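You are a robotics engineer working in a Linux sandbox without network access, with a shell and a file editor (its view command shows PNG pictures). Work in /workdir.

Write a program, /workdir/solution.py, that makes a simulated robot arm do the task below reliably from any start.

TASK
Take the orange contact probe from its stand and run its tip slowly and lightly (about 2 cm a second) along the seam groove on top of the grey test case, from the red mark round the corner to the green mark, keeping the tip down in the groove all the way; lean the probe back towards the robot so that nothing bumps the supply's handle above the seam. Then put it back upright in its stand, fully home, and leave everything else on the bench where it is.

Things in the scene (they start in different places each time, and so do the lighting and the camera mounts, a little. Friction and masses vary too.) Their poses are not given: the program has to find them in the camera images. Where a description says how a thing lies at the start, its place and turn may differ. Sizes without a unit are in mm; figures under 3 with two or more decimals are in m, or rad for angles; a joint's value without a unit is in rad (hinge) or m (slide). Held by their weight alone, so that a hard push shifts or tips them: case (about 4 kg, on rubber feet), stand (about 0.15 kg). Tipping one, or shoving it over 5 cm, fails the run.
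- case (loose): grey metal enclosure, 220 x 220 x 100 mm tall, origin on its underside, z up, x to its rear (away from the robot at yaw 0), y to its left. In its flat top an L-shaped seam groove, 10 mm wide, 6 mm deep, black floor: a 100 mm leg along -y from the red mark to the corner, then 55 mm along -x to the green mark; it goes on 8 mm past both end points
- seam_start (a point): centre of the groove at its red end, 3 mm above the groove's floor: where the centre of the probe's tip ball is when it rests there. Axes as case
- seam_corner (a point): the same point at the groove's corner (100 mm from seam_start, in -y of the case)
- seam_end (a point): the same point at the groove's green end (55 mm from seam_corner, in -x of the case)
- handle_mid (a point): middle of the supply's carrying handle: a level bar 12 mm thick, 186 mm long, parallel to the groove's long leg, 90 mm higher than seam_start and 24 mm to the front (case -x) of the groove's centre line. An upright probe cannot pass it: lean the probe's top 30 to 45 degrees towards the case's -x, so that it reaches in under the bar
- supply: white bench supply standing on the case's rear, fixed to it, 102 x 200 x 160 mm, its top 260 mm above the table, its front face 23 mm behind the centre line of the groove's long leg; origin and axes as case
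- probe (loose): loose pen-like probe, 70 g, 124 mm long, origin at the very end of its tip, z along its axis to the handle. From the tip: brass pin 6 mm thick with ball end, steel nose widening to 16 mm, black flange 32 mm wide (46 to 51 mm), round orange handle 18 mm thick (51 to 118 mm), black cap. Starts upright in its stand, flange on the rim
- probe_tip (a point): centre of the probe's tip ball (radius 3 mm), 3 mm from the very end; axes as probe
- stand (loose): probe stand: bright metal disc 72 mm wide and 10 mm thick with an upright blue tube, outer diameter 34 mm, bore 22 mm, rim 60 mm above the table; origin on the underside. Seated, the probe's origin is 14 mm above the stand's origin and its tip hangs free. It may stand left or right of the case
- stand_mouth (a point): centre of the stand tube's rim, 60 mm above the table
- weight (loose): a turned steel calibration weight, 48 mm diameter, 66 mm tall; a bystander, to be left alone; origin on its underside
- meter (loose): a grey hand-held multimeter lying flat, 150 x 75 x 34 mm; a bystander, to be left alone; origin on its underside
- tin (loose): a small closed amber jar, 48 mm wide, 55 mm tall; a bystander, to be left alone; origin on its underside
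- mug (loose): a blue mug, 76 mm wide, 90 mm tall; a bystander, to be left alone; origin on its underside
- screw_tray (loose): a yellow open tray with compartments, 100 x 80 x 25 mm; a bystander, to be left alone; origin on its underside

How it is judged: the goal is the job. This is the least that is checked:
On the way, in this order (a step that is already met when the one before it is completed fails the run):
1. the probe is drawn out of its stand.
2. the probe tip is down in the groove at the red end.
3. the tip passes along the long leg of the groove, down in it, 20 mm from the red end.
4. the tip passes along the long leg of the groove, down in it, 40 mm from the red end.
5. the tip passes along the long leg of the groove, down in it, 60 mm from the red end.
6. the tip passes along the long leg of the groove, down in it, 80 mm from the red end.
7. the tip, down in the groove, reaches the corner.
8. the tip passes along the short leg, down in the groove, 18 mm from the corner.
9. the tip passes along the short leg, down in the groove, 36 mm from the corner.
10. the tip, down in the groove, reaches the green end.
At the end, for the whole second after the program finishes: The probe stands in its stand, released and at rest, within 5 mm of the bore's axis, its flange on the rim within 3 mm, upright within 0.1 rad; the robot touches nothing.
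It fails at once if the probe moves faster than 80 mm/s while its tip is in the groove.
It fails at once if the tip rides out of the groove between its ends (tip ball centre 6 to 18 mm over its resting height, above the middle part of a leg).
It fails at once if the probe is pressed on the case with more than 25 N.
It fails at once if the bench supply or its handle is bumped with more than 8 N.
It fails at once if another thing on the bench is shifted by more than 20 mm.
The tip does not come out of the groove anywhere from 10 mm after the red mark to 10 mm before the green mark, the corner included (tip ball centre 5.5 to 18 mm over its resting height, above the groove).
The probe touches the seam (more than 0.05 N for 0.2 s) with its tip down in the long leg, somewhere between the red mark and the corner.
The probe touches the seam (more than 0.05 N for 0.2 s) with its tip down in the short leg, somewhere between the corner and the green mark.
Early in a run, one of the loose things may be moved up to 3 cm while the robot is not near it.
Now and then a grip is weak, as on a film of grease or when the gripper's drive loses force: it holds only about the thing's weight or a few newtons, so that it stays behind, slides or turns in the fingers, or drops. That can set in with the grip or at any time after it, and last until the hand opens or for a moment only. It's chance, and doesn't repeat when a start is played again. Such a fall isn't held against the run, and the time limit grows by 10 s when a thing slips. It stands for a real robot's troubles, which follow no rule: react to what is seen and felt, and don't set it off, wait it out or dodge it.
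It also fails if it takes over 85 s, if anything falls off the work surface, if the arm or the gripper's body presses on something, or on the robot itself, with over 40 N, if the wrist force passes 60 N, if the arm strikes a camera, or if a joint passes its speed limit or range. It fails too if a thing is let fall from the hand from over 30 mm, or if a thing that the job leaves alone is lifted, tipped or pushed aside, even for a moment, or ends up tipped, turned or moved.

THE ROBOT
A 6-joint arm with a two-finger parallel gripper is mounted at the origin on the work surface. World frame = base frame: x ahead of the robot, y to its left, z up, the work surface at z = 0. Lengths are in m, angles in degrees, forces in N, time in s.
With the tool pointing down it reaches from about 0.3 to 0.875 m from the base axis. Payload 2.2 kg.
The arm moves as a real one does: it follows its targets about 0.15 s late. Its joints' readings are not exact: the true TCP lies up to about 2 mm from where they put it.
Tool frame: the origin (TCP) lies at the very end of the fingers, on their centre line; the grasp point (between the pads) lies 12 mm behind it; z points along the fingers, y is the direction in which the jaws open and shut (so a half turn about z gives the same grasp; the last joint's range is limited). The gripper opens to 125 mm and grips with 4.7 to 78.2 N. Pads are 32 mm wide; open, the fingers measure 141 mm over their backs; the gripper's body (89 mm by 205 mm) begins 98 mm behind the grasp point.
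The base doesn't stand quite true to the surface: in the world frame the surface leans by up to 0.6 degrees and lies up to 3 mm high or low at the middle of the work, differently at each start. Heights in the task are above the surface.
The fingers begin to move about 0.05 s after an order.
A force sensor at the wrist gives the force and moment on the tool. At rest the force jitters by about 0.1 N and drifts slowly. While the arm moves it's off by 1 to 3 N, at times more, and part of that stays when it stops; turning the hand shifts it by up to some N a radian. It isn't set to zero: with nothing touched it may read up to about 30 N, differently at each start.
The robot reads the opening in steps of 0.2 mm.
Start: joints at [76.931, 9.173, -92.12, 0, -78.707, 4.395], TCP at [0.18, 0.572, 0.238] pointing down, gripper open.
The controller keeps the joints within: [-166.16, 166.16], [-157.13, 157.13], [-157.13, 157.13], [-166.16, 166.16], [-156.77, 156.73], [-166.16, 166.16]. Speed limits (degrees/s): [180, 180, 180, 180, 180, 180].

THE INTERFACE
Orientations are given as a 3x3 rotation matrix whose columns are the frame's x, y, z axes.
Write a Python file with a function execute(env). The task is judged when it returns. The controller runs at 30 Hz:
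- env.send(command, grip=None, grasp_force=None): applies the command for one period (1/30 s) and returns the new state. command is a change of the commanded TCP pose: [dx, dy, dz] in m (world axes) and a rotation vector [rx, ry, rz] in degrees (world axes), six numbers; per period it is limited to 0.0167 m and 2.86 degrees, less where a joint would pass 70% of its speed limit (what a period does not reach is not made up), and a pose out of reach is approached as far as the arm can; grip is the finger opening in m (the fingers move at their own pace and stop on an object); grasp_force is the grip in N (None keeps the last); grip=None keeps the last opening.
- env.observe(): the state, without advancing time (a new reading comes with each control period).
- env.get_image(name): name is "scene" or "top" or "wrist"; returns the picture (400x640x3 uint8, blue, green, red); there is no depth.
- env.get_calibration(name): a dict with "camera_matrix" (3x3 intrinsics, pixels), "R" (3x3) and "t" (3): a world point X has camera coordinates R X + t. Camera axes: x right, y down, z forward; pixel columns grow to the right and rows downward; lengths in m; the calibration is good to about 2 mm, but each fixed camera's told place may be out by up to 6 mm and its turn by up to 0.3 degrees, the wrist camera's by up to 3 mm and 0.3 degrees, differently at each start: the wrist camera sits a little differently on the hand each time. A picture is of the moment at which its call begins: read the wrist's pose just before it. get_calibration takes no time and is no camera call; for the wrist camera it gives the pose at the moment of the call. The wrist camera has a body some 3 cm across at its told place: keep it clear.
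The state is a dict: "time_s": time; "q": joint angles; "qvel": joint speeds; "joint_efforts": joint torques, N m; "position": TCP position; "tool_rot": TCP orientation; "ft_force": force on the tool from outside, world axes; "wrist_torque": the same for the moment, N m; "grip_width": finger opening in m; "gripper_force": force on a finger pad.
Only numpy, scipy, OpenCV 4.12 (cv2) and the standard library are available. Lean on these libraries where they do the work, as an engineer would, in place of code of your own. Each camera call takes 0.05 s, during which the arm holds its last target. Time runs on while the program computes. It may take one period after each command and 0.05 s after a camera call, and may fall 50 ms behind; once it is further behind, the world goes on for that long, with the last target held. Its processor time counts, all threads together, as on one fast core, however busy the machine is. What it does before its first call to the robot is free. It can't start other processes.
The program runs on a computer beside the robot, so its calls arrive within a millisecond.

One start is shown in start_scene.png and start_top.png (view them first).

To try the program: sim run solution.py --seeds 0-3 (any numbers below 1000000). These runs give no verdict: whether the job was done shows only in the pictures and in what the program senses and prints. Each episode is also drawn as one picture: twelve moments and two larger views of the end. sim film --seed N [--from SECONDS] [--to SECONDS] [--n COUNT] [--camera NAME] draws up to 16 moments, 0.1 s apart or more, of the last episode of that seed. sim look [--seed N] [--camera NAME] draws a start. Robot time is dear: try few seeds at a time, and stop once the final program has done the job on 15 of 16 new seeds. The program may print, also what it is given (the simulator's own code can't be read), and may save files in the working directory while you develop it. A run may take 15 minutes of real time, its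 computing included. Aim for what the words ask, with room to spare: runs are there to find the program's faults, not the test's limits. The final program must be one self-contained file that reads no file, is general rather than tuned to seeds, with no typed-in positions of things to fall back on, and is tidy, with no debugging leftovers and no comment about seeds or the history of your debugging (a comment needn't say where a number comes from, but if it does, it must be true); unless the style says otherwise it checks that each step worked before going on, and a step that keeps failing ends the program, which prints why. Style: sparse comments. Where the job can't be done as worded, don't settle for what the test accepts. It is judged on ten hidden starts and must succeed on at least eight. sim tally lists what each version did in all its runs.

View /workdir/start_scene.png

View /workdir/start_top.png

```bash
cd /workdir; ls -la; sim --help; sim run --help; sim look --help; sim film --help; nproc; python3 -V
```

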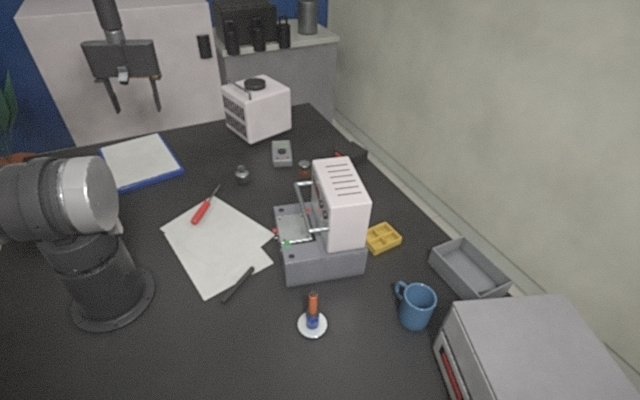

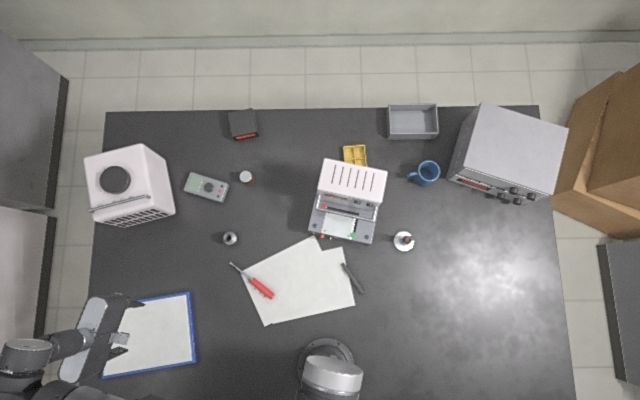

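```text
total 664
drwxr-xr-x  3 agent agent   4096 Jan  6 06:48 .
drwxr-xr-x 23 root  root    4096 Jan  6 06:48 ..
drwxr-xr-x  2 agent agent   4096 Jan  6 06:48 pics
-rw-r--r--  1 agent agent 351657 Jan  1  1970 start_scene.png
-rw-r--r--  1 agent agent 314835 Jan  1  1970 start_top.png
usage: sim [-h] {run,look,film,tally} ...

positional arguments:
  {run,look,film,tally}

options:
  -h, --help            show this help message and exit
usage: sim run [-h] [--seeds SEEDS] [--film] program

positional arguments:
  program

options:
  -h, --help     show this help message and exit
  --seeds SEEDS
  --film
usage: sim look [-h] [--seed SEED] [--camera CAMERA]

options:
  -h, --help       show this help message and exit
  --seed SEED
  --camera CAMERA
usage: sim film [-h] [--seed SEED] [--from START] [--to STOP] [--n N]
                [--camera CAMERA]

options:
  -h, --help       show this help message and exit
  --seed SEED
  --from START
  --to STOP
  --n N
  --camera CAMERA
4
Python 3.13.15
```

```bash
cd /workdir; for s in 1 2 3 4 5 6; do sim look --seed $s --camera top; done; sim look --seed 1 --camera wrist; ls pics; cat > p0.py <<'E'
import numpy as np, cv2
np.set_printoptions(precision=4,suppress=True)
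def execute(env):
    print(env.observe())
    for n in ('scene','top','wrist'):
        print(n,env.get_calibration(n))
        c=env.get_calibration(n); print(-np.array(c['R']).T@np.array(c['t']))
    s=env.observe(); c=env.get_calibration('wrist')
    print(s['tool_rot'].T@(-np.array(c['R']).T@np.array(c['t'])-s['position']), s['tool_rot'].T@np.array(c['R']).T)
E
sim run p0.py --seeds 0
```

```text
picture: /workdir/pics/look_1.png
picture: /workdir/pics/look_2.png
picture: /workdir/pics/look_3.png
picture: /workdir/pics/look_4.png
picture: /workdir/pics/look_5.png
picture: /workdir/pics/look_6.png
picture: /workdir/pics/look_7.png
look_1.png
look_2.png
look_3.png
look_4.png
look_5.png
look_6.png
look_7.png
seed 0: ran (1.3 s)
  peaks (forces smoothed over 0.04 s; joint_speed as a share of its limit): {'wrist_N': 0.13, 'joint_speed': 0.0}
  printed:
    {'time_s': 0.0, 'q': array([ 76.9326,   9.1742, -92.7074,   0.1388, -78.6921,   4.392 ]), 'qvel': array([ 0.0654, -0.0153, -0.1882, -0.0316, -0.0591, -0.0189]), 'joint_efforts': array([  0.0055, -44.3121,  30.1205,  -1.8266,  -0.1471,   0.0076]), 'position': array([0.178 , 0.5676, 0.2329]), 'tool_rot': array([[ 0.3005,  0.9538, -0.0046],
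           [ 0.9537, -0.3005, -0.0092],
           [-0.0102, -0.0016, -0.9999]]), 'ft_force': array([  3.7797,   7.3101, -12.2474]), 'wrist_torque': array([ 0.1887, -0.2316, -0.079 ]), 'gripper_force': 0.0, 'grip_width': 0.12509499999999998}
    scene {'camera_matrix': array([[351.3394,   0.    , 315.1431],
           [  0.    , 351.3394, 198.8291],
           [  0.    ,   0.    ,   1.    ]]), 'R': array([[ 0.8926, -0.4508, -0.0058],
           [-0.3046, -0.5934, -0.745 ],
           [ 0.3324,  0.6668, -0.667 ]]), 't': array([-0.4861,  0.2591,  0.9548])}
    [ 0.1954 -0.7021  0.827 ]
    top {'camera_matrix': array([[375.9832,   0.    , 321.7118],
           [  0.    , 375.9832, 200.3452],
           [  0.    ,   0.    ,   1.    ]]), 'R': array([[-0.0073, -1.    , -0.0041],
           [-0.9832,  0.0079, -0.1821],
           [ 0.1821,  0.0027, -0.9833]]), 't': array([-0.0066,  0.5729,  1.2693])}
    [ 0.3321 -0.0146  1.3523]
    wrist {'camera_matrix': array([[346.0858,   0.    , 317.4949],
           [  0.    , 346.0858, 199.604 ],
           [  0.    ,   0.    ,   1.    ]]), 'R': array([[ 0.9541, -0.2993, -0.0003],
           [-0.2903, -0.9255,  0.2434],
           [-0.0731, -0.2322, -0.9699]]), 't': array([-0.0147,  0.5449,  0.5898])}
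    [0.2153 0.6368 0.4394]
    [ 0.0751  0.0145 -0.2073] [[ 0.0012 -0.9723 -0.2335]
     [ 1.      0.0009  0.0016]
     [-0.0013 -0.2335  0.9723]]
1 run
```

```bash
cd /workdir; python3 -c "
import cv2,numpy as np
I=[cv2.imread(f'pics/look_{i}.png') for i in range(1,8)]
print([i.shape for i in I])
cv2.imwrite('m.png',np.vstack([np.hstack(I[k:k+2]) for k in (0,2,4)]))"
```

View /workdir/m.png

View /workdir/pics/look_7.png

```text
[(400, 640, 3), (400, 640, 3), (400, 640, 3), (400, 640, 3), (400, 640, 3), (400, 640, 3), (400, 640, 3)]
```

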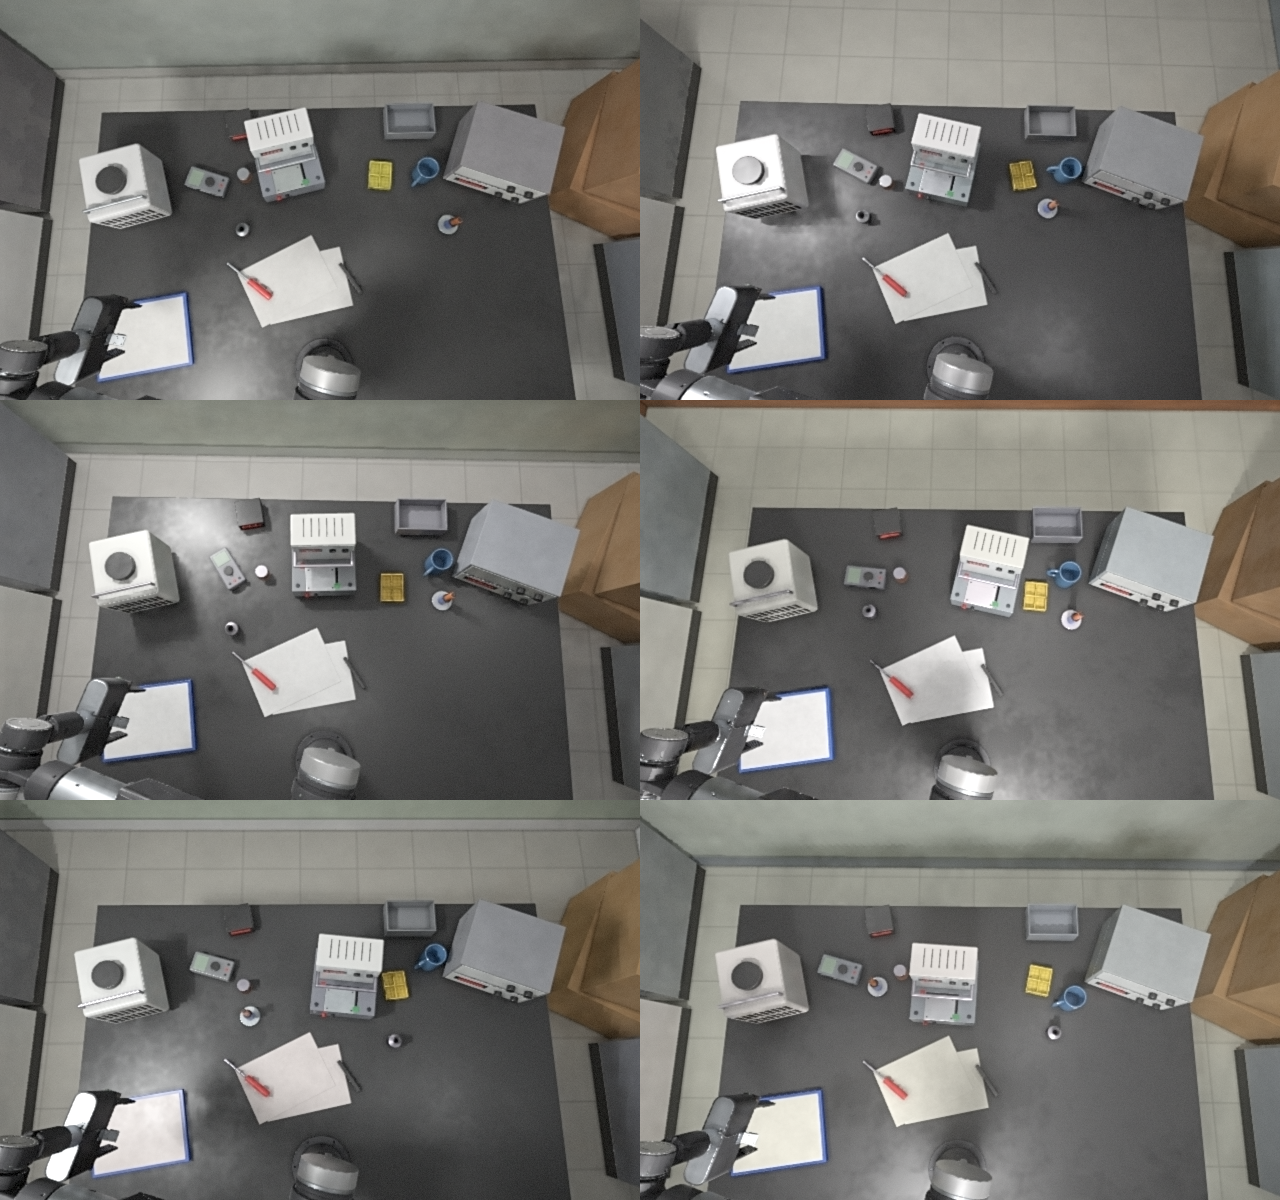

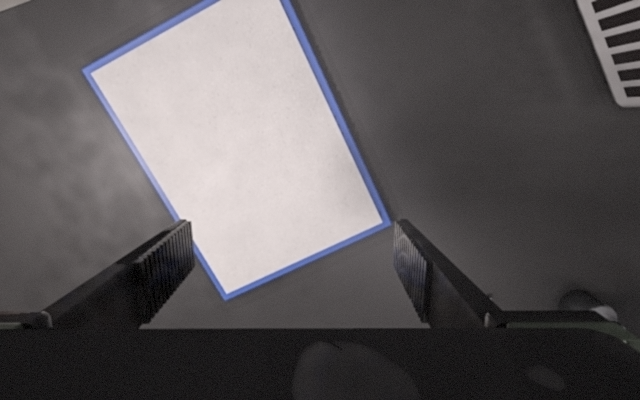

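```bash
cd /workdir; python3 -c "
import cv2,numpy as np
a=cv2.imread('start_top.png')[140:270,290:440];b=cv2.imread('start_scene.png')[150:345,240:400]
c=cv2.imread('pics/look_1.png')[100:230,220:370];d=cv2.imread('pics/look_6.png')[130:260,210:360]
f=lambda i:cv2.resize(i,(750,650),interpolation=cv2.INTER_CUBIC)
cv2.imwrite('m.png',np.vstack([np.hstack([f(a),f(b)]),np.hstack([f(c),f(d)])]))"
```

View /workdir/m.png

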